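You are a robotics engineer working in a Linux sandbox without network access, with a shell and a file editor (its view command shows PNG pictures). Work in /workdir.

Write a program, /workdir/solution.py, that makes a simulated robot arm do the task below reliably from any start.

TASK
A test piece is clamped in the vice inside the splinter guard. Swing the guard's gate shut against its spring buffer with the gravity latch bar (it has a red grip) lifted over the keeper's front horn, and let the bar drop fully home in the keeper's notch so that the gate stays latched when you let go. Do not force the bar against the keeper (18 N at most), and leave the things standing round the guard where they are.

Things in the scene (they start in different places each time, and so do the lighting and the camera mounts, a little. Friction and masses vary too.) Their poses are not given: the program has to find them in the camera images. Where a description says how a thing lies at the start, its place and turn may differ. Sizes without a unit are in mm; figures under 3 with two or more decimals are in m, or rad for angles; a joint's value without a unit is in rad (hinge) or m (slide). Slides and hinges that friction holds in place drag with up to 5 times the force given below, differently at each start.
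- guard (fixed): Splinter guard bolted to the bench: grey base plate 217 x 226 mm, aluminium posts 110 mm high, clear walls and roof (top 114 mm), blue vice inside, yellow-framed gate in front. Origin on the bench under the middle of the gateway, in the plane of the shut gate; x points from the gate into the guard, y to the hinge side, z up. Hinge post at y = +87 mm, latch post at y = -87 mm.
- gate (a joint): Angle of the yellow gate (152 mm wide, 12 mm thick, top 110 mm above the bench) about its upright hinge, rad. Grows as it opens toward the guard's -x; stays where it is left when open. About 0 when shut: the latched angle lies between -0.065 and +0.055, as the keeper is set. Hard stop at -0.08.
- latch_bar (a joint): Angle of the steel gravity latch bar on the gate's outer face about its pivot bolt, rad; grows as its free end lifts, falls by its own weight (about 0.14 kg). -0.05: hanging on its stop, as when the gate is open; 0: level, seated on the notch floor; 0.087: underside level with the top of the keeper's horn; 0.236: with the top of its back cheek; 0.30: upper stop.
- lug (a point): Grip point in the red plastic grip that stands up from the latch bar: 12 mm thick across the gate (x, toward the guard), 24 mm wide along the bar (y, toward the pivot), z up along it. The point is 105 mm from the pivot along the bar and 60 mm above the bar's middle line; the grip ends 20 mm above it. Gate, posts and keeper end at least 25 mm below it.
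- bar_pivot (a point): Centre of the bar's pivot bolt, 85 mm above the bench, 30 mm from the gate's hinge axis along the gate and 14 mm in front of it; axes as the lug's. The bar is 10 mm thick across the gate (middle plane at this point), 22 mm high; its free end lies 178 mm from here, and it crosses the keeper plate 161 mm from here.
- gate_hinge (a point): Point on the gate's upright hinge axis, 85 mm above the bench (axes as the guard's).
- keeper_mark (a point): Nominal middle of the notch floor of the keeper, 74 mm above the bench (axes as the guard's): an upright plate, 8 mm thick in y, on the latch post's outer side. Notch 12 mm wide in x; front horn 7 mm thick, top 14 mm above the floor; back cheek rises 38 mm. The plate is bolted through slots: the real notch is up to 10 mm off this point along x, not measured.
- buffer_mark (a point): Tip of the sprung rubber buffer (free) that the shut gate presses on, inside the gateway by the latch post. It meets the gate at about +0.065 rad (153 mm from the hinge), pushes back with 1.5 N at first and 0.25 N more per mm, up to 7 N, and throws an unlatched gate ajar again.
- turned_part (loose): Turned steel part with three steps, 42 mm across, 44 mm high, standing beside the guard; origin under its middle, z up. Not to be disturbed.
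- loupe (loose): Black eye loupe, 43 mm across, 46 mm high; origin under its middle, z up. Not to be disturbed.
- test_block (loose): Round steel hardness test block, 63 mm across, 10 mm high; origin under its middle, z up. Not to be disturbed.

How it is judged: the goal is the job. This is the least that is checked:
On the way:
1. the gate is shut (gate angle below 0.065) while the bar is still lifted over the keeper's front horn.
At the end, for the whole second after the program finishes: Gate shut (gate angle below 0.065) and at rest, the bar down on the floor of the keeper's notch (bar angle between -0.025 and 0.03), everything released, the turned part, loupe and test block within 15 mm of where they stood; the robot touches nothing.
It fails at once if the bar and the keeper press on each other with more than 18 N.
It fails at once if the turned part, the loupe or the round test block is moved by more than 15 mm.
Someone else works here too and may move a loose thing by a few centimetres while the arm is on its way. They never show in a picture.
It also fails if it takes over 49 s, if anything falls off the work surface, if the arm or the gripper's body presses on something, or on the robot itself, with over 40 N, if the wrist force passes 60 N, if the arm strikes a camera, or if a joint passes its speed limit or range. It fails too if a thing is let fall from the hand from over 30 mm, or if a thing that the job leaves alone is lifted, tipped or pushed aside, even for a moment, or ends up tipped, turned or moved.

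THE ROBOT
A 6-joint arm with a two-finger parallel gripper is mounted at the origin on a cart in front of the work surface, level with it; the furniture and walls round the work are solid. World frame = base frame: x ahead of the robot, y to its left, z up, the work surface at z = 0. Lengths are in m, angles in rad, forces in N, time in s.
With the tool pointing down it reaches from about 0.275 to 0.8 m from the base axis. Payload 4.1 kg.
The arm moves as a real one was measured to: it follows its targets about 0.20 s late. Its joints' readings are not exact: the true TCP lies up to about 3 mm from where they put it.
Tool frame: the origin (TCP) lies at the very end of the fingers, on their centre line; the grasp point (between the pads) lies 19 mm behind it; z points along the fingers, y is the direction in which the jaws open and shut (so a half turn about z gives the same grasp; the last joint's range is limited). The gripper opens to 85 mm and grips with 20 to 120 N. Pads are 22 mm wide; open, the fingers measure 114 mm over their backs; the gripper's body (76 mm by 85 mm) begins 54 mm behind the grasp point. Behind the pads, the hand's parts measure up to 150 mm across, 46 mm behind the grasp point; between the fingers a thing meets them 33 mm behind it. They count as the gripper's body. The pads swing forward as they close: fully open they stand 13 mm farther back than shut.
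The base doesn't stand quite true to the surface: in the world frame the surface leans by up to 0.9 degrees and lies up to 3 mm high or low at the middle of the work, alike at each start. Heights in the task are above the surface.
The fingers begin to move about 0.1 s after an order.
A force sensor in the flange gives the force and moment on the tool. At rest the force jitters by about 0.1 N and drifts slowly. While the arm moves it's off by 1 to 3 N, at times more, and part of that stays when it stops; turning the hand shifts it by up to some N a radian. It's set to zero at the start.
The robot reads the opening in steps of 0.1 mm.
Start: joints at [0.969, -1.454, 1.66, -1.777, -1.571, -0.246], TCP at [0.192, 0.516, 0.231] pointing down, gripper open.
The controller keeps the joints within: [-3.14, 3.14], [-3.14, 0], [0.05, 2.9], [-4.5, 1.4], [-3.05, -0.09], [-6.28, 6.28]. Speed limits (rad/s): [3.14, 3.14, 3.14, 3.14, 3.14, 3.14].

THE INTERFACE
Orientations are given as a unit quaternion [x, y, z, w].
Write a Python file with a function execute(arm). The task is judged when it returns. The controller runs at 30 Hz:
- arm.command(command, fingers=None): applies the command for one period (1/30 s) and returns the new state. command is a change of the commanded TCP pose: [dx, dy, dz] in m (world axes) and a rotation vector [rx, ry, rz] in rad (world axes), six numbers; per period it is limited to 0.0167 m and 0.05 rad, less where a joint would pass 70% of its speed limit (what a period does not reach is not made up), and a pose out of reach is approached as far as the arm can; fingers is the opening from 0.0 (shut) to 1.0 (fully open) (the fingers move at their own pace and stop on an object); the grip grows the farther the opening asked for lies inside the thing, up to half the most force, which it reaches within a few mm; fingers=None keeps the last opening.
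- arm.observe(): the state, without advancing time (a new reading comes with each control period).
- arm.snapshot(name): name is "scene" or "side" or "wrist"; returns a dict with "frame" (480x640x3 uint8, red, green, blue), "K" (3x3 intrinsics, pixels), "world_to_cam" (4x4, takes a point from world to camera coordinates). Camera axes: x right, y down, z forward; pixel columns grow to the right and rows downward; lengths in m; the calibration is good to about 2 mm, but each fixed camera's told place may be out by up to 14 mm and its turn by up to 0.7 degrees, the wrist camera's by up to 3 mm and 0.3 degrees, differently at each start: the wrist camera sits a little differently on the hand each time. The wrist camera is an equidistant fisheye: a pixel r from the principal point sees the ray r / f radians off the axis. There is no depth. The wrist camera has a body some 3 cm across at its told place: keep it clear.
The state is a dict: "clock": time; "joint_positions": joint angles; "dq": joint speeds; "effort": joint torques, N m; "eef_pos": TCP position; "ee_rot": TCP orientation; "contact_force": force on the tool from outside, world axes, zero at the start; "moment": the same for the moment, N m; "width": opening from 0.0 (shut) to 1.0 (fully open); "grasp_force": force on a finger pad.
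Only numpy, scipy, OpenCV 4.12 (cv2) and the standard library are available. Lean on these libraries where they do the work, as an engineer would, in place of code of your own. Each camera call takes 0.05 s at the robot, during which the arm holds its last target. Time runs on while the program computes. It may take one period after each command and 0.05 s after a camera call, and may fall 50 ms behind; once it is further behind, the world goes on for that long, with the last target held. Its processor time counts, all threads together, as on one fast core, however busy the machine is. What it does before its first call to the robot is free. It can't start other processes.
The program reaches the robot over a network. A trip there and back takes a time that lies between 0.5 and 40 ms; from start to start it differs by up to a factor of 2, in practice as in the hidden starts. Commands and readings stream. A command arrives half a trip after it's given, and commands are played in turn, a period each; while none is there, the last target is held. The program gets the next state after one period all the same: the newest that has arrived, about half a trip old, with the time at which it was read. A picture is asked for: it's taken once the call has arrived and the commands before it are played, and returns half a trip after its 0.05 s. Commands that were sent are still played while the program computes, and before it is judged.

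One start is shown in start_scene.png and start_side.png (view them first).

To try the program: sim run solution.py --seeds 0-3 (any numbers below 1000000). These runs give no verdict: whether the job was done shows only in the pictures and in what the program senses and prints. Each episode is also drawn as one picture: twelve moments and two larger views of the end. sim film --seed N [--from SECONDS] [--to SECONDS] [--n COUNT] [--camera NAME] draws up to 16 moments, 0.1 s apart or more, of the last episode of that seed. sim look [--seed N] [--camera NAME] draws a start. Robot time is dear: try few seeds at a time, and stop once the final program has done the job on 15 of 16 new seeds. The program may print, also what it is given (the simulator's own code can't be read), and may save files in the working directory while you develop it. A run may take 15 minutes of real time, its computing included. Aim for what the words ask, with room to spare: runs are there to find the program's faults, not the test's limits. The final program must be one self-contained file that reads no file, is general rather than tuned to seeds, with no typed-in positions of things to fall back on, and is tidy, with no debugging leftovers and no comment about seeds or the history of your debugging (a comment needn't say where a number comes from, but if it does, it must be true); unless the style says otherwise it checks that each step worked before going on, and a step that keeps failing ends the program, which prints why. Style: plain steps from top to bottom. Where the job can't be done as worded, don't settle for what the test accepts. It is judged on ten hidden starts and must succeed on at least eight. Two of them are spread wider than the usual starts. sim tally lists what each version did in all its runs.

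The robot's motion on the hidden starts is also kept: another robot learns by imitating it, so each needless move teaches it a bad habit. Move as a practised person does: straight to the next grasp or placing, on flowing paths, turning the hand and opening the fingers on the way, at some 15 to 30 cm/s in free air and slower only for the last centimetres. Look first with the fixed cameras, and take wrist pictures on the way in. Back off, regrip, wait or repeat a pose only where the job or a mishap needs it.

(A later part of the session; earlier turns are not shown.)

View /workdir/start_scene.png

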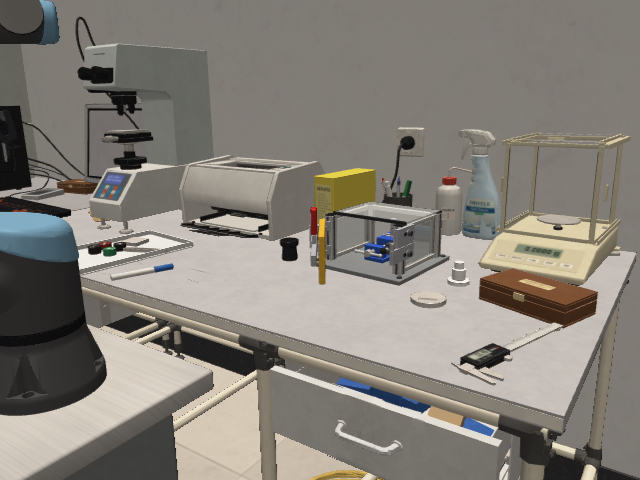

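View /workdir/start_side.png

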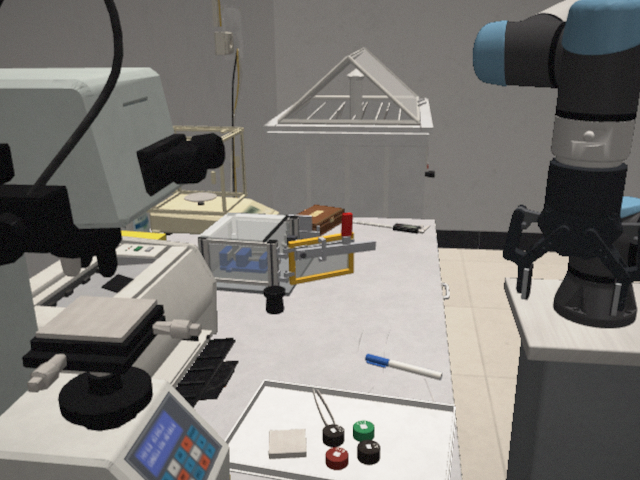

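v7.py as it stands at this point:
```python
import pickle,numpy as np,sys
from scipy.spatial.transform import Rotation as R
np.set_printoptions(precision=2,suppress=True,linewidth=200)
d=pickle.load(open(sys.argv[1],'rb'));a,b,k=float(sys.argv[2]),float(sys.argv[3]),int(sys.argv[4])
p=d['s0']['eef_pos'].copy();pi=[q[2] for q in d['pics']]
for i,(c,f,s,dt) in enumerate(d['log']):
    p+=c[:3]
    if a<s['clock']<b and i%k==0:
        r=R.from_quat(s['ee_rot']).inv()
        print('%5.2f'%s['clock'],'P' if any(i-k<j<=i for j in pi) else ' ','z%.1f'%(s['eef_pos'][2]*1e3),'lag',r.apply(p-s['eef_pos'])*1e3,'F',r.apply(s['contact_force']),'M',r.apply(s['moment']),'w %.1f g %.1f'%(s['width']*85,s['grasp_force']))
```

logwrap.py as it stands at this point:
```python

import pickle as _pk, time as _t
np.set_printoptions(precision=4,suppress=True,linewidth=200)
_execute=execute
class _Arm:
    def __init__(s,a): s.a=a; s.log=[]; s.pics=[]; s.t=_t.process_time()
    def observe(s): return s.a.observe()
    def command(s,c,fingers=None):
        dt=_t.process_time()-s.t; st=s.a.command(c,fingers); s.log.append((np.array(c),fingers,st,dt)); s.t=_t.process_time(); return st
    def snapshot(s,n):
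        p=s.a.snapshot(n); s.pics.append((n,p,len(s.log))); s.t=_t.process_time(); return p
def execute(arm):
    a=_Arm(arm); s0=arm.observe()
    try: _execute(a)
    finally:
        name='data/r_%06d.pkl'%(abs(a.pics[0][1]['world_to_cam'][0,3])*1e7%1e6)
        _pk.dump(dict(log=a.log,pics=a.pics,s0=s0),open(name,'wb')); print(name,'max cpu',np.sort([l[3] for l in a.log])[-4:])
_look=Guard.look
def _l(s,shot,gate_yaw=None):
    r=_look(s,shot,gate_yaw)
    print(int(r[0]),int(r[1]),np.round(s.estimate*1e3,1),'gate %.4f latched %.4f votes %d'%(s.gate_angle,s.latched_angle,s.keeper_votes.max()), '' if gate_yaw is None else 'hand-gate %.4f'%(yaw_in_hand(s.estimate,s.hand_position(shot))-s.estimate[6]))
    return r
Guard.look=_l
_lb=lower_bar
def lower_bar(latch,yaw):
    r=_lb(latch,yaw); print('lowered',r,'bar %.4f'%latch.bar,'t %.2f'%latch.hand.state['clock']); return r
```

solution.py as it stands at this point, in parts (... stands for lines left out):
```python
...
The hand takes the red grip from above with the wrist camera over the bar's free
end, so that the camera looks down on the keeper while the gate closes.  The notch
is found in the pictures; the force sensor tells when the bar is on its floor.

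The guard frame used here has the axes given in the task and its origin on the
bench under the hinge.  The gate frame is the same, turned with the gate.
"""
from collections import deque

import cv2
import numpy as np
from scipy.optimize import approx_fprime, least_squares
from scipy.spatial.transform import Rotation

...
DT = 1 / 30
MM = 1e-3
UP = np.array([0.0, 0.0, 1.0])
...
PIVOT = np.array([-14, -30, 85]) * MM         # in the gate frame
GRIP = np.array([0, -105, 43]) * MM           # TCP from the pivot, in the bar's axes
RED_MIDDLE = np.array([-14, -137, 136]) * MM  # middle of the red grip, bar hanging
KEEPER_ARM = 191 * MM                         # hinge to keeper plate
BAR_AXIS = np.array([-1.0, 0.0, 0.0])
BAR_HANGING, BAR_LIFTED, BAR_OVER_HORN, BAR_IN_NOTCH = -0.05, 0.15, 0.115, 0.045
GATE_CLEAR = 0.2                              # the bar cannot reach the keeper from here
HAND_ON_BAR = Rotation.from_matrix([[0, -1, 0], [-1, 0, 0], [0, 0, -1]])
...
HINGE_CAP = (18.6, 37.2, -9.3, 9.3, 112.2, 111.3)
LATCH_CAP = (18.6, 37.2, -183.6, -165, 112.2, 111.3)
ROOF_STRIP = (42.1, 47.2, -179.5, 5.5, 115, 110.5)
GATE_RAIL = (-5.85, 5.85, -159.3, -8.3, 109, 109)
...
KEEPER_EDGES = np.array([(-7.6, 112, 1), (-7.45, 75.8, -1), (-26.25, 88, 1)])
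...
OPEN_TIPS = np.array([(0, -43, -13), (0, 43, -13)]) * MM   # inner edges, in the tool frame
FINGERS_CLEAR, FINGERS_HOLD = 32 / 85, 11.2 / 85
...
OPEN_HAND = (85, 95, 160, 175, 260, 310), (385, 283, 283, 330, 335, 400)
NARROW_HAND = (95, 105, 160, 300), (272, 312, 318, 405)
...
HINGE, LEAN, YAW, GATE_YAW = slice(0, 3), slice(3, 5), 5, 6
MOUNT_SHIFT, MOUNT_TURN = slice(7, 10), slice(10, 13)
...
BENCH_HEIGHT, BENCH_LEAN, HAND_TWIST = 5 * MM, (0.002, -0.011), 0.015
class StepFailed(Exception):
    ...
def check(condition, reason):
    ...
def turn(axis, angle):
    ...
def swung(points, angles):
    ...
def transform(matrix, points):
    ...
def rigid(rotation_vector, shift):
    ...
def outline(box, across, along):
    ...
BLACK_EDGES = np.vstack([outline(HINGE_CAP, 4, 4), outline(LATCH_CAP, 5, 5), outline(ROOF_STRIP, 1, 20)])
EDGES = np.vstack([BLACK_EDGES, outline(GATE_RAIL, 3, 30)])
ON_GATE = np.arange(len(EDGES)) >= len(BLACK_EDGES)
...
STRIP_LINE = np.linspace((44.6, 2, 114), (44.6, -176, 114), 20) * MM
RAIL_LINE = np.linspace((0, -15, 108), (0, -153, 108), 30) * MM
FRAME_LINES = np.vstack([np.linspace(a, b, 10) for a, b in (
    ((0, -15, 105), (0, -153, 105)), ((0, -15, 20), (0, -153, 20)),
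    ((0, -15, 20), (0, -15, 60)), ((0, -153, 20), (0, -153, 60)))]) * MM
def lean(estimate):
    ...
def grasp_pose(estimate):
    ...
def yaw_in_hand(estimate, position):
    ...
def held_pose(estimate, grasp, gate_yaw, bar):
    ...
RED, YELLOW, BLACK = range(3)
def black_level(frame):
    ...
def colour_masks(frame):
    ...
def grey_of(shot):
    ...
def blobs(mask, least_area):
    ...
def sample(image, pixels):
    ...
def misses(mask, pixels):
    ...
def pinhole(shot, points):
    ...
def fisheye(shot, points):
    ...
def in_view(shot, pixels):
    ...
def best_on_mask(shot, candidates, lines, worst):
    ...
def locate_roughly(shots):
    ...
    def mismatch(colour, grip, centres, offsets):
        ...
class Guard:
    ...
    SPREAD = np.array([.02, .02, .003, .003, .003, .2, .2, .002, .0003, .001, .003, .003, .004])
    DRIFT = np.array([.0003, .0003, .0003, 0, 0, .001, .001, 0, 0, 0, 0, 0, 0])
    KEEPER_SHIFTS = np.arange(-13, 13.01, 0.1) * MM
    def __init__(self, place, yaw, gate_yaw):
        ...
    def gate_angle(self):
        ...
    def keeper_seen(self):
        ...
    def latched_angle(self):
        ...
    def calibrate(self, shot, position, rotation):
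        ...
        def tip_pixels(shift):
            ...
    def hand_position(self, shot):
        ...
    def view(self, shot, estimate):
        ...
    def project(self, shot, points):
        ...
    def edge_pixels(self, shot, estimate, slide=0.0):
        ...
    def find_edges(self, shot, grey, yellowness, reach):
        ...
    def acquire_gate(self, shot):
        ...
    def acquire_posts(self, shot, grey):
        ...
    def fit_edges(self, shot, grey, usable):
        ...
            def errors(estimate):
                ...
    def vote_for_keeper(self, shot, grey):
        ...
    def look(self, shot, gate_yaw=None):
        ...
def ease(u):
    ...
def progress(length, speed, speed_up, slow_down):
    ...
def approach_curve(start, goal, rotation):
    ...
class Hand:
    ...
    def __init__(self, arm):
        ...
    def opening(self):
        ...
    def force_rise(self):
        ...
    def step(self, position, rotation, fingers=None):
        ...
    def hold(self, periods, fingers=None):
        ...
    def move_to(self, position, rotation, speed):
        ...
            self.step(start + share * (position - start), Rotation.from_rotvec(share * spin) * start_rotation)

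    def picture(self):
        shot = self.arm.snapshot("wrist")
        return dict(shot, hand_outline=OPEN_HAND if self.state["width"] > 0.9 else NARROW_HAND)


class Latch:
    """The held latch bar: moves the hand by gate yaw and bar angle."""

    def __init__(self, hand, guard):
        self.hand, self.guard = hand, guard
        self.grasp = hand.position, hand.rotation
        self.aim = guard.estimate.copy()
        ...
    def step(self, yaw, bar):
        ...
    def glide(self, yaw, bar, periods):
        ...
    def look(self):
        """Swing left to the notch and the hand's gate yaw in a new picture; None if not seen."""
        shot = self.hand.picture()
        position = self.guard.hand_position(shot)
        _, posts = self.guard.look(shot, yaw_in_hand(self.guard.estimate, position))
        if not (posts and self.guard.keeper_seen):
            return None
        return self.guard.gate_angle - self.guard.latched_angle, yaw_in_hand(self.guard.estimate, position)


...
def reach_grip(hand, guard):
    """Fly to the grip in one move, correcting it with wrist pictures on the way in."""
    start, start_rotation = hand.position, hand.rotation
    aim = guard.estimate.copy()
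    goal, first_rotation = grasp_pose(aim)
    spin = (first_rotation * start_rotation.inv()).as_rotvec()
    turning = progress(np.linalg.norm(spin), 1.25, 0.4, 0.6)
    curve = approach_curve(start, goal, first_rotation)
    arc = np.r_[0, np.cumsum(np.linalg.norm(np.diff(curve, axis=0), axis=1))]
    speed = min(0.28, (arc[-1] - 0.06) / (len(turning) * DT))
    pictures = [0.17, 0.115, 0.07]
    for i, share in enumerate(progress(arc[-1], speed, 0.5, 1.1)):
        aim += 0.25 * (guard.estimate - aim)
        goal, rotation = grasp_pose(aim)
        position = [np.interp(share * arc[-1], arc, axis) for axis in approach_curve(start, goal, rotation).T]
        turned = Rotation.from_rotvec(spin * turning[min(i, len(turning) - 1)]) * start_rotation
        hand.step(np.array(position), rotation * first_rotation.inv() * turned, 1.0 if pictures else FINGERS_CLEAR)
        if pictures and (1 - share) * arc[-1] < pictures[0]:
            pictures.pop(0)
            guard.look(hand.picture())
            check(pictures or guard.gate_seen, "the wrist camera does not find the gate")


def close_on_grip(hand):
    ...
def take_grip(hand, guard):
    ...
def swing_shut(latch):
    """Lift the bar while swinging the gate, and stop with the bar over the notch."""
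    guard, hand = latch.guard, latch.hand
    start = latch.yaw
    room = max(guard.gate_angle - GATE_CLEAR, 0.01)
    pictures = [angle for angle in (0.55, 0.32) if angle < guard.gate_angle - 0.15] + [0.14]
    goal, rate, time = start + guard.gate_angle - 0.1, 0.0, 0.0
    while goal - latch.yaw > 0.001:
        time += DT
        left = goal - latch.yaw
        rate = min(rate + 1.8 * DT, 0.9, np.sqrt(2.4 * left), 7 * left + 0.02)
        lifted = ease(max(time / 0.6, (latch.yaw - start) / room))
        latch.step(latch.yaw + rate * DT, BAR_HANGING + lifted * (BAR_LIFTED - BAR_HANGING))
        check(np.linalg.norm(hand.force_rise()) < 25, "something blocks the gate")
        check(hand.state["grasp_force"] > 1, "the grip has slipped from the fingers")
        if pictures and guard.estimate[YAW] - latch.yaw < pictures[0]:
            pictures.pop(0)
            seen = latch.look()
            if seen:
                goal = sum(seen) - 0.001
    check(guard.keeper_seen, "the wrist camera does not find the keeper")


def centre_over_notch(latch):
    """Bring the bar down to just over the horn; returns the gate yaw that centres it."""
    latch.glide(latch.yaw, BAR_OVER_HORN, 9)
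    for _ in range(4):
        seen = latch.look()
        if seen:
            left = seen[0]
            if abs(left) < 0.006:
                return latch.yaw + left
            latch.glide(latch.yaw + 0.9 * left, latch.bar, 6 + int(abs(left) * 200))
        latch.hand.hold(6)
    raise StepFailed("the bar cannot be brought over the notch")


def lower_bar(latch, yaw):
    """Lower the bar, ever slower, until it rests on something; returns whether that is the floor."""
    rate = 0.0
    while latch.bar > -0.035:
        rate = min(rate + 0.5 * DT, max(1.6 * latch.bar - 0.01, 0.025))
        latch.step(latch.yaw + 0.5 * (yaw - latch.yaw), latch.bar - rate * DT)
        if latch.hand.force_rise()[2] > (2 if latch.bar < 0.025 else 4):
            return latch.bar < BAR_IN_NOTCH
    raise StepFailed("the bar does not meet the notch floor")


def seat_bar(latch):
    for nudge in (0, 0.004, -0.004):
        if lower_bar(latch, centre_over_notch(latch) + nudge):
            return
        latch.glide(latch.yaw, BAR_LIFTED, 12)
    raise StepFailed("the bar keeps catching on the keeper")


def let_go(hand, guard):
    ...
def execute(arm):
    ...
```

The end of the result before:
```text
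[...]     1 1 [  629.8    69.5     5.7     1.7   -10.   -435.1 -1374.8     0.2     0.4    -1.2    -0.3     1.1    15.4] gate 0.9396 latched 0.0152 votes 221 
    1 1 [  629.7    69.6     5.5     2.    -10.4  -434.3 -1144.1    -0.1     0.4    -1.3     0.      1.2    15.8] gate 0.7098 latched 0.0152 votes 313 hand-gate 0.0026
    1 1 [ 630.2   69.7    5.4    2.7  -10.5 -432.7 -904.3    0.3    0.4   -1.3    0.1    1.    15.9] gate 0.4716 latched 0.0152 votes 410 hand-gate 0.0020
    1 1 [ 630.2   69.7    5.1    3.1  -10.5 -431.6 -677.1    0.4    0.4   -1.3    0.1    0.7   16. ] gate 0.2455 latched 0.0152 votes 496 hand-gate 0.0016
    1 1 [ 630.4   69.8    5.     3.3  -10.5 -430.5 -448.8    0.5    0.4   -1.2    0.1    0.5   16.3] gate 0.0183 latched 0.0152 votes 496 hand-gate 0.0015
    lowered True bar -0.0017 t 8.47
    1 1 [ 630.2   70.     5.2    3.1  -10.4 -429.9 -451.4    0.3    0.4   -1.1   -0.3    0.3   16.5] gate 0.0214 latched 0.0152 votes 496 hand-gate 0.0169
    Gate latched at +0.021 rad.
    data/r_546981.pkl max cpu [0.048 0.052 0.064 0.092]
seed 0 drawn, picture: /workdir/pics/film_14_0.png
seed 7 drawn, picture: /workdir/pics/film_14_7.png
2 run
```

```bash
cd /workdir; python3 v7.py data/r_533773.pkl 3.6 11 3; echo; python3 v7.py data/r_546981.pkl 3.3 10 3
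```

View /workdir/pics/film_14_7.png

```text
 3.62   z158.2 lag [ 2.48 -0.52 22.01] F [17.66 -9.87  1.09] M [0.34 0.68 0.14] w 46.3 g 0.0
 3.72   z146.5 lag [ 1.51 -0.15 15.52] F [17.41 -9.79 -0.04] M [0.34 0.68 0.14] w 32.5 g 0.0
 3.82   z138.2 lag [ 0.82 -0.08  9.62] F [ 16.05 -10.27  -0.14] M [0.34 0.67 0.13] w 31.9 g 0.0
 3.92   z132.8 lag [ 0.37 -0.07  4.94] F [16.68 -9.62  0.4 ] M [0.31 0.67 0.14] w 31.9 g 0.0
 4.02   z129.8 lag [ 0.14 -0.06  2.02] F [16.95 -8.82 -0.64] M [0.31 0.67 0.14] w 31.9 g 0.0
 4.12   z128.6 lag [ 0.04 -0.06  0.76] F [16.82 -9.75 -0.56] M [0.31 0.67 0.14] w 31.9 g 0.0
 4.22   z128.1 lag [ 0.01 -0.02  0.29] F [16.54 -9.55 -0.72] M [0.32 0.65 0.15] w 21.3 g 0.0
 4.32   z128.0 lag [0.02 0.03 0.17] F [17.27 -9.53 -2.55] M [0.12 0.81 0.27] w 11.6 g 23.0
 4.42   z128.0 lag [-0.51 -1.58 -1.39] F [17.51 -9.25 -2.69] M [0.09 0.86 0.28] w 11.6 g 23.1
 4.52   z128.4 lag [-1.84 -5.09 -4.83] F [17.75 -9.44 -0.97] M [0.13 0.68 0.28] w 11.6 g 23.1
 4.62   z130.4 lag [-3.09 -9.25 -7.8 ] F [18.82 -9.23 -1.21] M [0.   0.74 0.28] w 11.6 g 23.0
 4.72   z134.1 lag [ -3.76 -13.59  -9.17] F [21.43 -8.57 -3.04] M [-0.24  1.17  0.23] w 11.6 g 23.2
 4.82   z138.5 lag [ -3.55 -17.99  -8.56] F [23.27 -7.77 -3.28] M [-0.49  1.67  0.19] w 11.6 g 23.3
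 4.92   z142.9 lag [ -2.27 -20.18  -5.68] F [24.52 -7.09 -4.43] M [-0.67  2.03  0.14] w 11.6 g 23.3
 5.08 P z147.3 lag [ -0.1  -14.93  -1.1 ] F [25.28 -5.5  -1.71] M [-0.71  1.94  0.02] w 11.6 g 23.3
 5.18   z148.2 lag [  0.11 -17.79  -0.17] F [26.74 -5.54 -1.67] M [-0.63  1.84  0.1 ] w 11.6 g 23.4
 5.35 P z148.7 lag [  0.39 -12.04   0.3 ] F [25.88 -3.78 -3.69] M [-0.57  1.85  0.04] w 11.6 g 23.5
 5.45   z148.9 lag [  0.35 -12.75   0.42] F [26.16 -2.39 -3.54] M [-0.64  1.66  0.04] w 11.6 g 23.6
 5.55   z149.0 lag [  0.35 -11.93   0.44] F [25.3  -1.82 -4.28] M [-0.65  1.57  0.03] w 11.6 g 23.6
 5.65   z149.0 lag [ 0.3  -9.43  0.43] F [26.16  1.36 -3.77] M [-1.21  1.57  0.05] w 11.6 g 23.7
 5.75   z149.0 lag [ 0.19 -6.25  0.36] F [26.    1.31 -4.4 ] M [-1.42  1.43  0.11] w 11.6 g 23.9
 5.85   z149.0 lag [-0.01 -3.67  0.29] F [25.3   2.84 -3.85] M [-1.65  1.32  0.15] w 11.6 g 23.9
 5.95   z149.1 lag [ 0.01 -1.89  0.75] F [25.18  3.   -4.35] M [-1.77  1.27  0.19] w 11.6 g 23.9
 6.05   z148.9 lag [ 0.58 -0.92  2.25] F [25.21  4.29 -4.51] M [-1.87  1.29  0.21] w 11.6 g 24.0
 6.15   z148.2 lag [ 0.81 -0.53  2.82] F [25.2   4.47 -4.71] M [-1.88  1.34  0.23] w 11.6 g 24.0
 6.32 P z146.4 lag [ 0.02 -0.48  1.05] F [24.42  3.7  -4.31] M [-1.65  1.02  0.21] w 11.6 g 23.9
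 6.42   z145.9 lag [-0.13 -0.82  0.57] F [23.87  3.72 -3.94] M [-1.66  1.01  0.2 ] w 11.6 g 23.9
 6.52   z145.7 lag [-0.22 -0.72  0.34] F [24.43  3.77 -4.25] M [-1.7   1.08  0.19] w 11.6 g 23.9
 6.62   z145.6 lag [-0.28 -0.5   0.23] F [24.29  4.01 -4.83] M [-1.78  1.2   0.21] w 11.6 g 23.9
 6.78 P z145.6 lag [-0.31 -0.34  0.29] F [24.9   4.34 -4.67] M [-1.89  1.24  0.2 ] w 11.6 g 23.9
 6.88   z145.6 lag [-0.09 -0.3   0.8 ] F [24.99  4.31 -4.8 ] M [-1.88  1.27  0.2 ] w 11.6 g 23.9
 6.97   z145.4 lag [ 0.26 -0.26  1.67] F [24.99  4.3  -5.06] M [-1.86  1.33  0.21] w 11.6 g 23.9
 7.08   z144.8 lag [ 0.6  -0.27  2.48] F [25.37  4.23 -5.4 ] M [-1.84  1.43  0.21] w 11.6 g 23.9
 7.17   z143.8 lag [ 0.67 -0.26  2.73] F [24.99  4.49 -5.54] M [-1.8   1.36  0.2 ] w 11.6 g 23.9
 7.28   z142.7 lag [ 0.62 -0.25  2.61] F [24.76  3.73 -4.66] M [-1.76  1.23  0.2 ] w 11.6 g 24.0
 7.38   z141.5 lag [ 0.49 -0.25  2.32] F [24.69  3.39 -5.27] M [-1.75  1.23  0.2 ] w 11.6 g 24.0
 7.47   z140.5 lag [ 0.41 -0.25  2.04] F [24.11  3.67 -5.18] M [-1.72  1.13  0.19] w 11.6 g 24.0
 7.58   z139.6 lag [ 0.28 -0.26  1.75] F [23.9   3.41 -5.17] M [-1.72  1.14  0.18] w 11.6 g 24.0
 7.67   z138.9 lag [ 0.2  -0.25  1.56] F [24.56  3.9  -5.56] M [-1.72  1.22  0.19] w 11.6 g 24.0
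 7.78   z138.2 lag [ 0.12 -0.24  1.35] F [23.55  3.62 -5.54] M [-1.7   1.11  0.19] w 11.6 g 24.0
 7.88   z137.6 lag [ 0.07 -0.25  1.2 ] F [23.4   3.47 -5.64] M [-1.69  1.14  0.18] w 11.6 g 24.0
 7.97   z137.2 lag [-0.   -0.24  1.03] F [24.88  3.62 -5.5 ] M [-1.65  1.32  0.19] w 11.6 g 24.0
 8.07   z136.8 lag [-0.05 -0.23  0.92] F [24.16  3.37 -5.69] M [-1.66  1.29  0.18] w 11.6 g 24.0
 8.18   z136.4 lag [-0.08 -0.24  0.82] F [23.7   3.53 -5.64] M [-1.64  1.18  0.19] w 11.6 g 24.0
 8.28   z136.1 lag [-0.11 -0.24  0.78] F [24.29  3.32 -5.68] M [-1.65  1.25  0.19] w 11.6 g 24.0
 8.38   z135.9 lag [-0.12 -0.2   0.8 ] F [24.44  3.41 -5.63] M [-1.65  1.21  0.19] w 11.6 g 24.0
 8.47   z135.6 lag [-0.11 -0.23  0.79] F [25.06  3.66 -6.4 ] M [-1.66  1.36  0.19] w 11.6 g 24.0
 8.57   z135.3 lag [-0.1  -0.25  0.77] F [24.99  3.48 -6.02] M [-1.66  1.37  0.19] w 11.6 g 24.0
 8.68   z135.1 lag [-0.13 -0.21  0.8 ] F [24.85  3.47 -5.75] M [-1.66  1.3   0.19] w 11.6 g 24.0
 8.78   z134.8 lag [-0.13 -0.23  0.75] F [23.87  2.85 -5.78] M [-1.64  1.2   0.19] w 11.6 g 24.0
 8.88   z134.5 lag [-0.11 -0.22  0.78] F [24.16  3.54 -5.57] M [-1.63  1.21  0.19] w 11.6 g 24.0
 8.97   z134.3 lag [-0.09 -0.22  0.82] F [23.96  4.3  -9.01] M [-1.91  1.16  0.18] w 11.6 g 24.3
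 9.07   z134.3 lag [-0.03 -0.15  0.87] F [ 22.39   5.19 -11.44] M [-2.16  1.03  0.17] w 11.6 g 24.7
 9.18   z134.0 lag [ 0.05 -0.02  0.55] F [20.55 -3.02 -0.17] M [0.06 0.7  0.18] w 17.6 g 0.0
 9.28   z133.5 lag [ 0.02 -0.03 -0.44] F [20.3  -3.34 -0.73] M [0.1  0.71 0.18] w 31.4 g 0.0
 9.38   z133.6 lag [-0.03 -0.13 -7.16] F [20.32 -3.46 -0.25] M [0.1  0.69 0.18] w 31.9 g 0.0
 9.47   z136.2 lag [ -0.12  -0.32 -20.56] F [20.85 -3.74  0.47] M [0.11 0.71 0.19] w 31.9 g 0.0
 9.57   z144.8 lag [ -0.23  -0.39 -31.98] F [20.37 -3.96  1.5 ] M [0.09 0.7  0.18] w 31.9 g 0.0
 9.68   z159.4 lag [ -0.25  -0.17 -34.56] F [21.13 -4.75 -0.54] M [0.1  0.71 0.19] w 31.9 g 0.0
 9.78   z176.4 lag [ -0.21   0.16 -25.94] F [20.14 -3.47  0.2 ] M [0.11 0.71 0.18] w 31.9 g 0.0

 3.31   z150.4 lag [ 1.9  -0.32 17.98] F [ 6.26  0.58 -0.04] M [-0.02  0.25  0.07] w 34.7 g 0.0
 3.41   z140.6 lag [ 1.09 -0.13 11.88] F [ 7.16  1.28 -1.  ] M [-0.02  0.25  0.07] w 31.9 g 0.0
 3.51   z133.9 lag [ 0.54 -0.05  6.75] F [ 6.41  1.08 -0.54] M [-0.01  0.26  0.07] w 31.9 g 0.0
 3.61   z130.1 lag [0.26 0.02 3.12] F [6.93 1.46 0.03] M [-0.04  0.25  0.07] w 31.9 g 0.0
 3.71   z128.1 lag [ 0.04 -0.    1.16] F [ 6.3   1.05 -0.34] M [-0.03  0.25  0.08] w 31.9 g 0.0
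 3.81   z127.4 lag [0.   0.   0.45] F [ 6.7   1.07 -0.29] M [-0.03  0.24  0.07] w 29.6 g 0.0
 3.91   z127.1 lag [0.01 0.03 0.17] F [ 6.8   0.99 -0.22] M [-0.03  0.26  0.07] w 15.0 g 0.0
 4.01   z127.1 lag [-0.22 -0.76 -0.57] F [ 7.94  0.56 -2.55] M [-0.09  0.56  0.31] w 11.6 g 23.6
 4.11   z127.3 lag [-1.39 -3.65 -3.61] F [ 8.06  0.03 -0.53] M [0.03 0.37 0.36] w 11.6 g 23.6
 4.21   z128.9 lag [-2.66 -7.57 -6.77] F [ 9.67 -0.2  -1.3 ] M [-0.08  0.62  0.36] w 11.6 g 23.7
 4.31   z132.2 lag [ -3.46 -11.74  -8.64] F [13.21  1.52 -5.26] M [-0.27  1.59  0.36] w 11.6 g 24.2
 4.41   z136.5 lag [ -3.48 -15.93  -8.62] F [17.55  0.84 -8.42] M [-0.52  2.7   0.36] w 11.6 g 24.8
 4.51   z141.0 lag [ -2.63 -19.37  -6.49] F [20.88  2.82 -9.42] M [-0.69  3.44  0.34] w 11.6 g 25.3
 4.61   z144.6 lag [ -1.15 -21.07  -2.95] F [22.43  4.03 -9.94] M [-0.8   3.78  0.3 ] w 11.6 g 25.6
 4.78 P z147.3 lag [ -0.01 -16.78  -0.24] F [18.15  4.42 -7.83] M [-0.7   2.86  0.23] w 11.6 g 24.0
 4.88   z147.8 lag [  0.   -19.68   0.3 ] F [19.35  3.94 -7.43] M [-0.64  2.87  0.26] w 11.6 g 24.0
 5.04 P z148.2 lag [  0.31 -14.08   0.61] F [17.78  4.78 -8.39] M [-0.7   2.92  0.15] w 11.6 g 23.6
 5.14   z148.2 lag [  0.2  -16.29   0.56] F [17.57  4.67 -7.35] M [-0.77  2.54  0.17] w 11.6 g 23.6
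 5.24   z148.3 lag [  0.23 -16.16   0.64] F [16.37  5.01 -7.71] M [-0.82  2.43  0.12] w 11.6 g 23.6
 5.41 P z148.4 lag [ 0.17 -9.92  0.63] F [14.65  5.53 -6.96] M [-0.88  1.92  0.02] w 11.6 g 23.6
 5.51   z148.4 lag [ 0.12 -9.66  0.62] F [13.59  6.94 -7.84] M [-0.86  1.7   0.07] w 11.6 g 23.5
 5.61   z148.4 lag [ 0.04 -7.51  0.6 ] F [13.08  6.12 -5.26] M [-0.85  1.56  0.05] w 11.6 g 23.5
 5.71   z148.4 lag [-0.13 -4.73  0.52] F [13.44  7.67 -6.4 ] M [-1.24  1.52  0.1 ] w 11.6 g 23.6
 5.81   z148.4 lag [-0.29 -2.66  0.46] F [13.1   8.66 -7.09] M [-1.33  1.37  0.16] w 11.6 g 23.6
 5.91   z148.4 lag [-0.23 -1.21  0.9 ] F [12.51  8.86 -6.74] M [-1.38  1.34  0.2 ] w 11.6 g 23.6
 6.01   z148.3 lag [ 0.35 -0.43  2.39] F [12.39  8.85 -7.32] M [-1.43  1.33  0.22] w 11.6 g 23.6
 6.11   z147.4 lag [ 0.52 -0.11  2.91] F [12.76  8.8  -7.08] M [-1.43  1.35  0.23] w 11.6 g 23.6
 6.28 P z145.6 lag [-0.09 -0.32  1.31] F [11.5   9.11 -7.46] M [-1.38  1.12  0.24] w 11.6 g 23.7
 6.38   z145.1 lag [-0.05 -0.28  1.47] F [11.83  9.21 -7.1 ] M [-1.43  1.18  0.22] w 11.6 g 23.7
 6.47   z144.6 lag [ 0.25 -0.15  2.16] F [12.08  9.33 -7.95] M [-1.5   1.29  0.22] w 11.6 g 23.7
 6.58   z143.8 lag [ 0.47 -0.05  2.74] F [12.33  9.12 -7.76] M [-1.51  1.34  0.19] w 11.6 g 23.7
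 6.67   z142.7 lag [0.48 0.   2.77] F [12.2   8.69 -8.01] M [-1.49  1.3   0.18] w 11.6 g 23.7
 6.78   z141.4 lag [0.41 0.01 2.53] F [12.57  8.83 -7.26] M [-1.46  1.27  0.21] w 11.6 g 23.7
 6.88   z140.3 lag [0.29 0.01 2.24] F [12.1   8.57 -7.4 ] M [-1.45  1.23  0.2 ] w 11.6 g 23.7
 6.97   z139.4 lag [0.19 0.03 2.  ] F [12.37  9.2  -8.32] M [-1.45  1.21  0.19] w 11.6 g 23.7
 7.08   z138.5 lag [0.11 0.02 1.74] F [11.9   9.04 -7.57] M [-1.44  1.2   0.21] w 11.6 g 23.7
 7.17   z137.8 lag [0.03 0.03 1.54] F [11.62  8.97 -7.84] M [-1.43  1.19  0.21] w 11.6 g 23.7
 7.28   z137.2 lag [-0.06  0.05  1.35] F [11.34  8.64 -8.05] M [-1.42  1.18  0.21] w 11.6 g 23.7
 7.38   z136.7 lag [-0.09  0.05  1.22] F [11.4   9.19 -7.82] M [-1.42  1.17  0.21] w 11.6 g 23.7
 7.47   z136.2 lag [-0.13  0.02  1.07] F [11.18  8.99 -7.51] M [-1.42  1.16  0.21] w 11.6 g 23.7
 7.58   z135.8 lag [-0.19  0.04  0.98] F [11.43  8.98 -7.74] M [-1.41  1.17  0.21] w 11.6 g 23.7
 7.67   z135.5 lag [-0.21  0.01  0.88] F [11.02  8.49 -7.41] M [-1.36  1.19  0.21] w 11.6 g 23.7
 7.78   z135.2 lag [-0.22  0.02  0.86] F [11.33  8.72 -7.62] M [-1.37  1.19  0.22] w 11.6 g 23.7
 7.88   z134.9 lag [-0.25  0.04  0.85] F [11.25  8.66 -7.87] M [-1.37  1.19  0.21] w 11.6 g 23.7
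 7.97   z134.7 lag [-0.23  0.03  0.87] F [11.53  8.96 -7.95] M [-1.37  1.18  0.21] w 11.6 g 23.7
 8.07   z134.4 lag [-0.23  0.02  0.84] F [11.34  8.88 -7.59] M [-1.36  1.19  0.2 ] w 11.6 g 23.7
 8.18   z134.1 lag [-0.21  0.03  0.85] F [11.55  8.94 -7.01] M [-1.37  1.19  0.22] w 11.6 g 23.7
 8.28   z133.9 lag [-0.21  0.05  0.86] F [11.78  8.67 -6.98] M [-1.36  1.18  0.22] w 11.6 g 23.7
 8.38   z133.6 lag [-0.22  0.04  0.87] F [11.73  8.55 -6.75] M [-1.35  1.18  0.21] w 11.6 g 23.7
 8.47   z133.4 lag [-0.17  0.06  0.92] F [ 10.67   9.52 -10.07] M [-1.63  1.1   0.19] w 11.6 g 24.0
 8.57   z133.3 lag [-0.15  0.1   0.88] F [  9.32  10.4  -13.3 ] M [-1.96  1.03  0.18] w 11.6 g 24.4
 8.68   z132.7 lag [ 0.   -0.    0.19] F [ 5.8   4.35 -0.24] M [-0.11  0.14  0.1 ] w 23.7 g 0.0
 8.78   z132.6 lag [-0.06 -0.06 -3.93] F [ 5.9   4.36 -0.11] M [-0.1   0.14  0.09] w 31.9 g 0.0
 8.88   z134.2 lag [ -0.17  -0.25 -15.48] F [5.92 3.76 0.58] M [-0.12  0.14  0.09] w 31.9 g 0.0
 8.97   z141.1 lag [ -0.28  -0.37 -28.05] F [4.78 4.3  0.89] M [-0.12  0.13  0.1 ] w 31.9 g 0.0
 9.07   z154.4 lag [ -0.3   -0.21 -33.65] F [4.79 4.77 0.6 ] M [-0.12  0.13  0.1 ] w 31.9 g 0.0
 9.18   z171.3 lag [ -0.21   0.1  -28.41] F [5.06 3.2  1.19] M [-0.13  0.13  0.1 ] w 31.9 g 0.0
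 9.28   z186.5 lag [ -0.08   0.32 -15.99] F [5.95 4.42 1.29] M [-0.12  0.14  0.1 ] w 31.9 g 0.0
```

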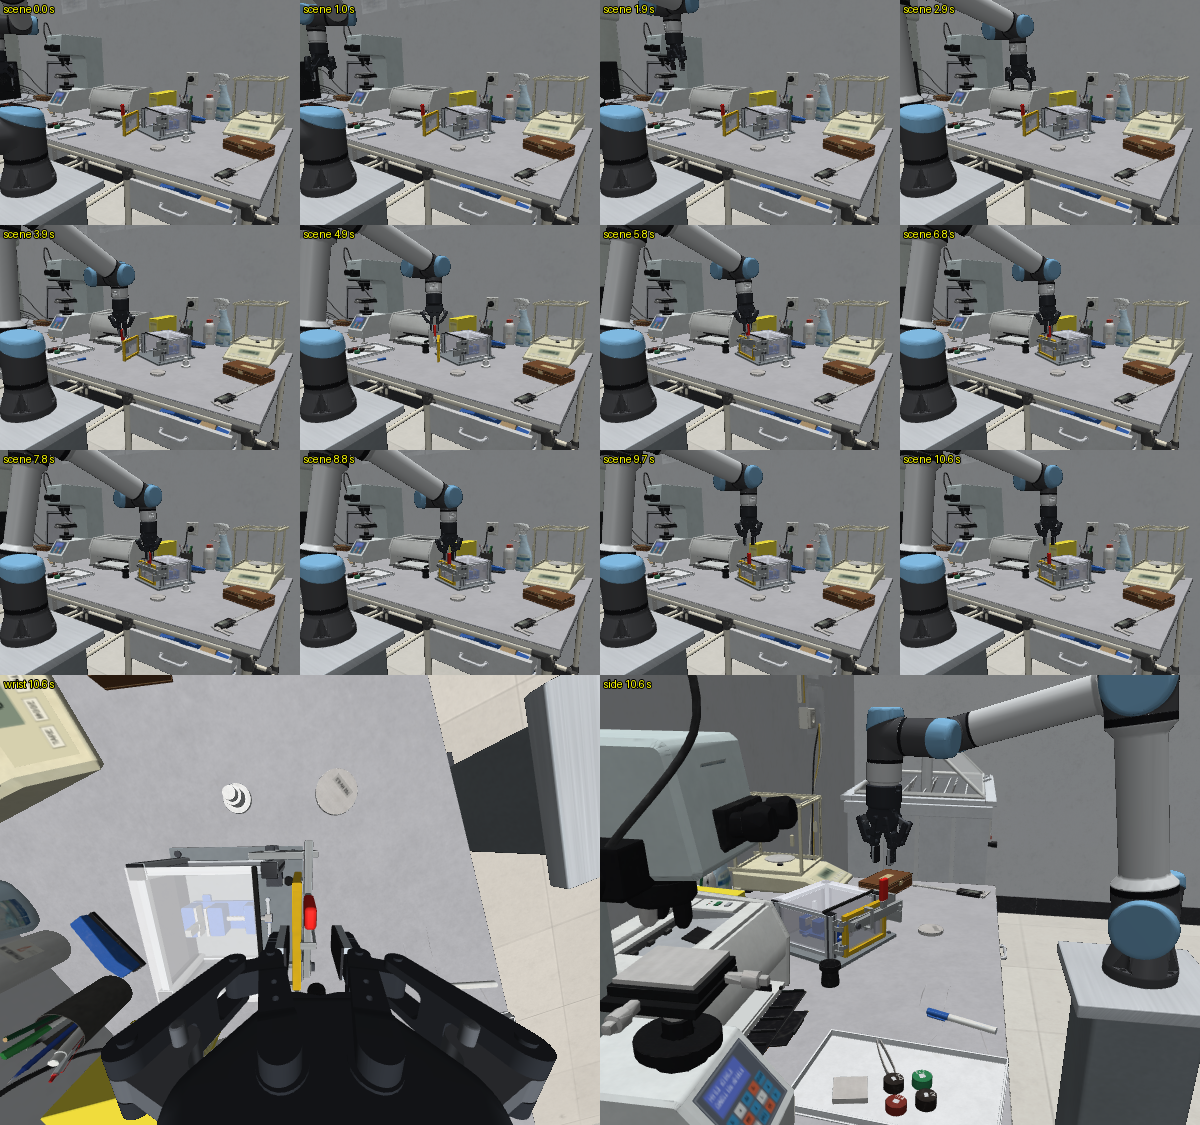

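```bash
cd /workdir; python3 - <<'E'
s=open('solution.py').read()
def rep(a,b):
    global s
    assert a in s,a
    s=s.replace(a,b)
rep('''    pictures = [0.17, 0.115, 0.07]
''','''    pictures, sightings = [0.17, 0.115, 0.07], 0   # by distance still to go; two good ones will do
''')
rep('''            pictures.pop(0)
            guard.look(hand.picture())
            check(pictures or guard.gate_seen,''','''            sightings += guard.look(hand.picture())[0]
            pictures = pictures[1:] if sightings < 2 else []
            check(pictures or sightings,''')
rep('''    pictures = [angle for angle in (0.55, 0.32) if angle < guard.gate_angle - 0.15] + [0.14]
''','''    pictures = [0.26, 0.14]   # by gate angle; one good one will do
''')
rep('''            pictures.pop(0)
            seen = latch.look()
            if seen:
                goal = sum(seen) - 0.001
''','''            pictures.pop(0)
            seen = latch.look()
            if seen:
                goal, pictures = seen.hand_yaw + seen.left + 0.001, []
''')
rep('''        if seen:
            left = seen[0]
            if abs(left) < 0.006:
                return latch.yaw + left
            latch.glide(latch.yaw + 0.9 * left, latch.bar, 6 + int(abs(left) * 200))
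''','''        if seen and abs(seen.left) < 0.008:
            return latch.yaw + seen.left
        if seen:
            latch.glide(latch.yaw + 0.9 * seen.left, latch.bar, 6 + int(abs(seen.left) * 200))
''')
rep('''        """Swing left to the notch and the hand's gate yaw in a new picture; None if not seen."""''','''        """Take a picture of the gate and the keeper; None if they are not both found."""''')
rep("return self.guard.gate_angle - self.guard.latched_angle, yaw_in_hand(self.guard.estimate, position)","return Sighting(self.guard.gate_angle - self.guard.latched_angle, yaw_in_hand(self.guard.estimate, position))")
rep("class Latch:",'''# Swing left to the middle of the notch, and the gate yaw at which the hand stood.
Sighting = namedtuple("Sighting", "left hand_yaw")


class Latch:''')
rep("import deque","import deque, namedtuple")
rep("max(1.6 * latch.bar - 0.01, 0.025))","np.clip(3 * latch.bar - 0.03, 0.028, 0.07))")
rep("(0, 0.004, -0.004)","(0, 0.004, 0.008)")
rep("Lower the bar, ever slower, until","Lower the bar gently until")
rep("latch.glide(latch.yaw, BAR_LIFTED, 12)","latch.glide(latch.yaw, BAR_OVER_HORN, 8)")
open('solution.py','w').write(s)
s=open('logwrap.py').read()
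s=s.replace("votes %d'%(s.gate_angle,s.latched_angle,s.keeper_votes.max())","votes %d/%d'%(s.gate_angle,s.latched_angle,s.keeper_votes.max(),s.keeper_votes[abs(np.arange(261)-s.keeper_votes.argmax())>25].max())")
open('logwrap.py','w').write(s)
E
mv data/r_* data/old/ -f --backup=numbered; cat solution.py logwrap.py > dev.py; sim run dev.py --seeds 1-6
```

```text
seed 1: ran (10.57 s)
  peaks (forces smoothed over 0.04 s; joint_speed as a share of its limit): {'wrist_N': 12.91, 'joint_speed': 0.6}
  printed:
    1 1 [ 619.3   42.8    4.6    2.1  -10.9 -184.2 -764.4    0.    -0.8   -0.8   -0.2    0.1   15.1] gate 0.5802 latched 0.0157 votes 80/6 
    1 1 [ 618.9   42.8    5.4    2.4   -9.9 -185.3 -764.5   -0.2   -0.8   -0.9   -1.     0.5   15.4] gate 0.5792 latched 0.0147 votes 159/9 
    1 1 [ 618.8   42.9    5.4    3.   -10.2 -183.8 -564.7   -0.2   -0.8   -0.9   -0.8   -0.1   15.5] gate 0.3809 latched 0.0141 votes 251/15 hand-gate 0.0011
    1 1 [ 618.8   43.     5.2    3.3  -10.2 -182.7 -199.2   -0.1   -0.8   -0.9   -0.7   -0.3   15.7] gate 0.0165 latched 0.0141 votes 251/15 hand-gate 0.0003
    lowered True bar -0.0028 t 8.41
    1 1 [ 618.8   43.     5.4    3.3  -10.1 -182.6 -202.1   -0.2   -0.8   -0.8   -0.7   -0.4   15.8] gate 0.0195 latched 0.0141 votes 251/15 hand-gate 0.0149
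    Gate latched at +0.020 rad.
    data/r_540996.pkl max cpu [0.044  0.0508 0.0657 0.0817]
seed 2: ran (10.34 s)
  peaks (forces smoothed over 0.04 s; joint_speed as a share of its limit): {'wrist_N': 15.49, 'joint_speed': 0.6}
  printed:
    1 1 [  599.2    40.4     5.1     1.2   -10.1  -544.5 -1084.6     0.      1.6    -0.1     0.5     1.1    15. ] gate 0.5401 latched -0.0173 votes 52/5 
    1 1 [  599.4    39.9     4.6     0.9    -9.3  -547.6 -1088.5     0.      1.6    -0.1     0.6     1.6    14. ] gate 0.5409 latched -0.0168 votes 121/5 
    1 1 [ 600.7   40.8    4.3    1.4   -9.3 -544.6 -918.9    0.5    1.5   -0.5    0.3    4.1   17. ] gate 0.3743 latched -0.0168 votes 190/5 hand-gate 0.0043
    1 1 [ 599.7   40.2    4.2    1.4   -9.2 -543.4 -525.4   -0.6    1.5   -0.5   -0.6    4.    17.6] gate -0.0180 latched -0.0168 votes 190/5 hand-gate 0.0032
    lowered True bar -0.0037 t 8.18
    1 1 [ 599.5   40.6    4.7    1.3   -8.9 -542.7 -533.5   -0.7    1.5   -0.1   -1.     3.5   18.1] gate -0.0092 latched -0.0168 votes 190/5 hand-gate 0.0186
    Gate latched at -0.009 rad.
    data/r_523036.pkl max cpu [0.04   0.0438 0.0757 0.0876]
seed 3: ran (10.4 s)
  peaks (forces smoothed over 0.04 s; joint_speed as a share of its limit): {'wrist_N': 13.76, 'joint_speed': 0.61}
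  printed:
    1 1 [ 568.7   58.4    4.     1.5  -10.6 -302.  -896.3    0.     1.2   -2.     0.2    0.7   15. ] gate 0.5943 latched 0.0377 votes 79/6 
    1 1 [ 568.7   58.7    4.3    1.6   -9.9 -301.7 -896.5   -0.2    1.2   -2.    -0.1    1.6   16.3] gate 0.5947 latched 0.0372 votes 166/10 
    1 1 [ 569.1   58.9    4.4    1.9  -10.1 -300.5 -673.5    0.2    1.2   -2.    -0.4    1.3   16.6] gate 0.3730 latched 0.0366 votes 272/19 hand-gate 0.0021
    1 1 [ 569.7   59.4    4.2    2.5  -10.1 -299.9 -339.4    0.9    1.2   -1.9    0.4    1.    16.4] gate 0.0394 latched 0.0366 votes 272/19 hand-gate 0.0011
    lowered True bar -0.0028 t 8.23
    1 1 [ 569.7   59.5    4.4    2.3  -10.  -299.7 -341.4    0.9    1.2   -1.8    0.4    0.8   16.7] gate 0.0417 latched 0.0366 votes 272/19 hand-gate 0.0171
    Gate latched at +0.042 rad.
    data/r_419868.pkl max cpu [0.0518 0.0594 0.0714 0.1226]
seed 4: ran (10.62 s)
  peaks (forces smoothed over 0.04 s; joint_speed as a share of its limit): {'wrist_N': 17.47, 'joint_speed': 0.62}
  printed:
    1 1 [  552.2    19.6     4.7     1.2   -10.4  -332.3 -1084.9     0.      1.2     2.8     0.5     0.9    15. ] gate 0.7526 latched -0.0168 votes 76/6 
    1 1 [  552.9    19.9     5.2     1.3    -9.8  -332.4 -1083.8     0.4     1.2     2.7    -0.2     1.7    15.9] gate 0.7513 latched -0.0168 votes 156/11 
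    1 1 [ 553.4   20.     5.1    1.8   -9.9 -330.4 -717.2    0.9    1.2    2.7   -0.6    1.4   16.3] gate 0.3868 latched -0.0162 votes 250/13 hand-gate 0.0019
    1 1 [ 553.6   20.3    4.6    2.6  -10.  -328.4 -315.6    1.2    1.2    2.8    0.1    0.7   16.8] gate -0.0128 latched -0.0162 votes 250/13 hand-gate 0.0011
    lowered True bar -0.0028 t 8.41
    1 1 [ 553.5   20.3    4.6    2.8  -10.  -327.5 -317.4    1.1    1.2    2.8   -0.     0.5   16.9] gate -0.0101 latched -0.0162 votes 250/13 hand-gate 0.0166
    Gate latched at -0.010 rad.
    data/r_498267.pkl max cpu [0.0462 0.0518 0.0679 0.1165]
seed 5: ran (4.89 s)
  peaks (forces smoothed over 0.04 s; joint_speed as a share of its limit): {'wrist_N': 1.08, 'joint_speed': 0.26}
  printed:
    0 0 [ 481.3   92.2    5.     2.   -11.   183.4 -291.6    0.     2.     1.2    0.     0.    15. ] gate 0.4750 latched 0.0681 votes 0/0 
    0 0 [ 481.3   92.2    5.     2.   -11.   183.4 -291.6    0.     2.     1.2    0.     0.    15. ] gate 0.4750 latched 0.0681 votes 0/0 
    0 0 [ 481.3   92.2    5.     2.   -11.   183.4 -291.6    0.     2.     1.2    0.     0.    15. ] gate 0.4750 latched 0.0681 votes 0/0 
    Stopped: the wrist camera does not find the gate.
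    data/r_414709.pkl max cpu [0.0031 0.02   0.04   0.0817]
seed 6: ran (10.86 s)
  peaks (forces smoothed over 0.04 s; joint_speed as a share of its limit): {'wrist_N': 15.05, 'joint_speed': 0.59}
  printed:
    1 1 [ 578.3   59.7    4.2    1.   -10.7  -18.7 -683.7    0.     2.    -2.5    0.4    1.    15. ] gate 0.6650 latched -0.0555 votes 80/17 
    1 1 [ 578.2   59.8    4.7    1.2  -10.1  -18.1 -683.    -0.1    2.    -2.5   -0.2    1.3   15.5] gate 0.6649 latched -0.0560 votes 168/36 
    1 1 [ 578.6   59.8    4.9    1.1  -10.1  -18.  -405.     0.5    2.1   -2.4   -1.     0.5   14.9] gate 0.3870 latched -0.0560 votes 265/49 hand-gate 0.0010
    1 1 [578.7  60.    4.8   1.5  -9.9 -17.2  34.    0.8   2.   -2.3  -0.7   0.3  14.9] gate -0.0512 latched -0.0560 votes 265/49 hand-gate 0.0008
    lowered True bar -0.0009 t 8.64
    1 1 [578.6  60.1   5.    1.5  -9.8 -16.2  34.8   0.7   2.   -2.2  -0.8   0.   15.2] gate -0.0510 latched -0.0560 votes 265/49 hand-gate 0.0169
    Gate latched at -0.051 rad.
    data/r_372096.pkl max cpu [0.044 0.047 0.06  0.068]
seed 1 drawn, picture: /workdir/pics/film_20_1.png
seed 2 drawn, picture: /workdir/pics/film_20_2.png
seed 3 drawn, picture: /workdir/pics/film_20_3.png
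seed 4 drawn, picture: /workdir/pics/film_20_4.png
seed 5 drawn, picture: /workdir/pics/film_20_5.png
seed 6 drawn, picture: /workdir/pics/film_20_6.png
6 run
```

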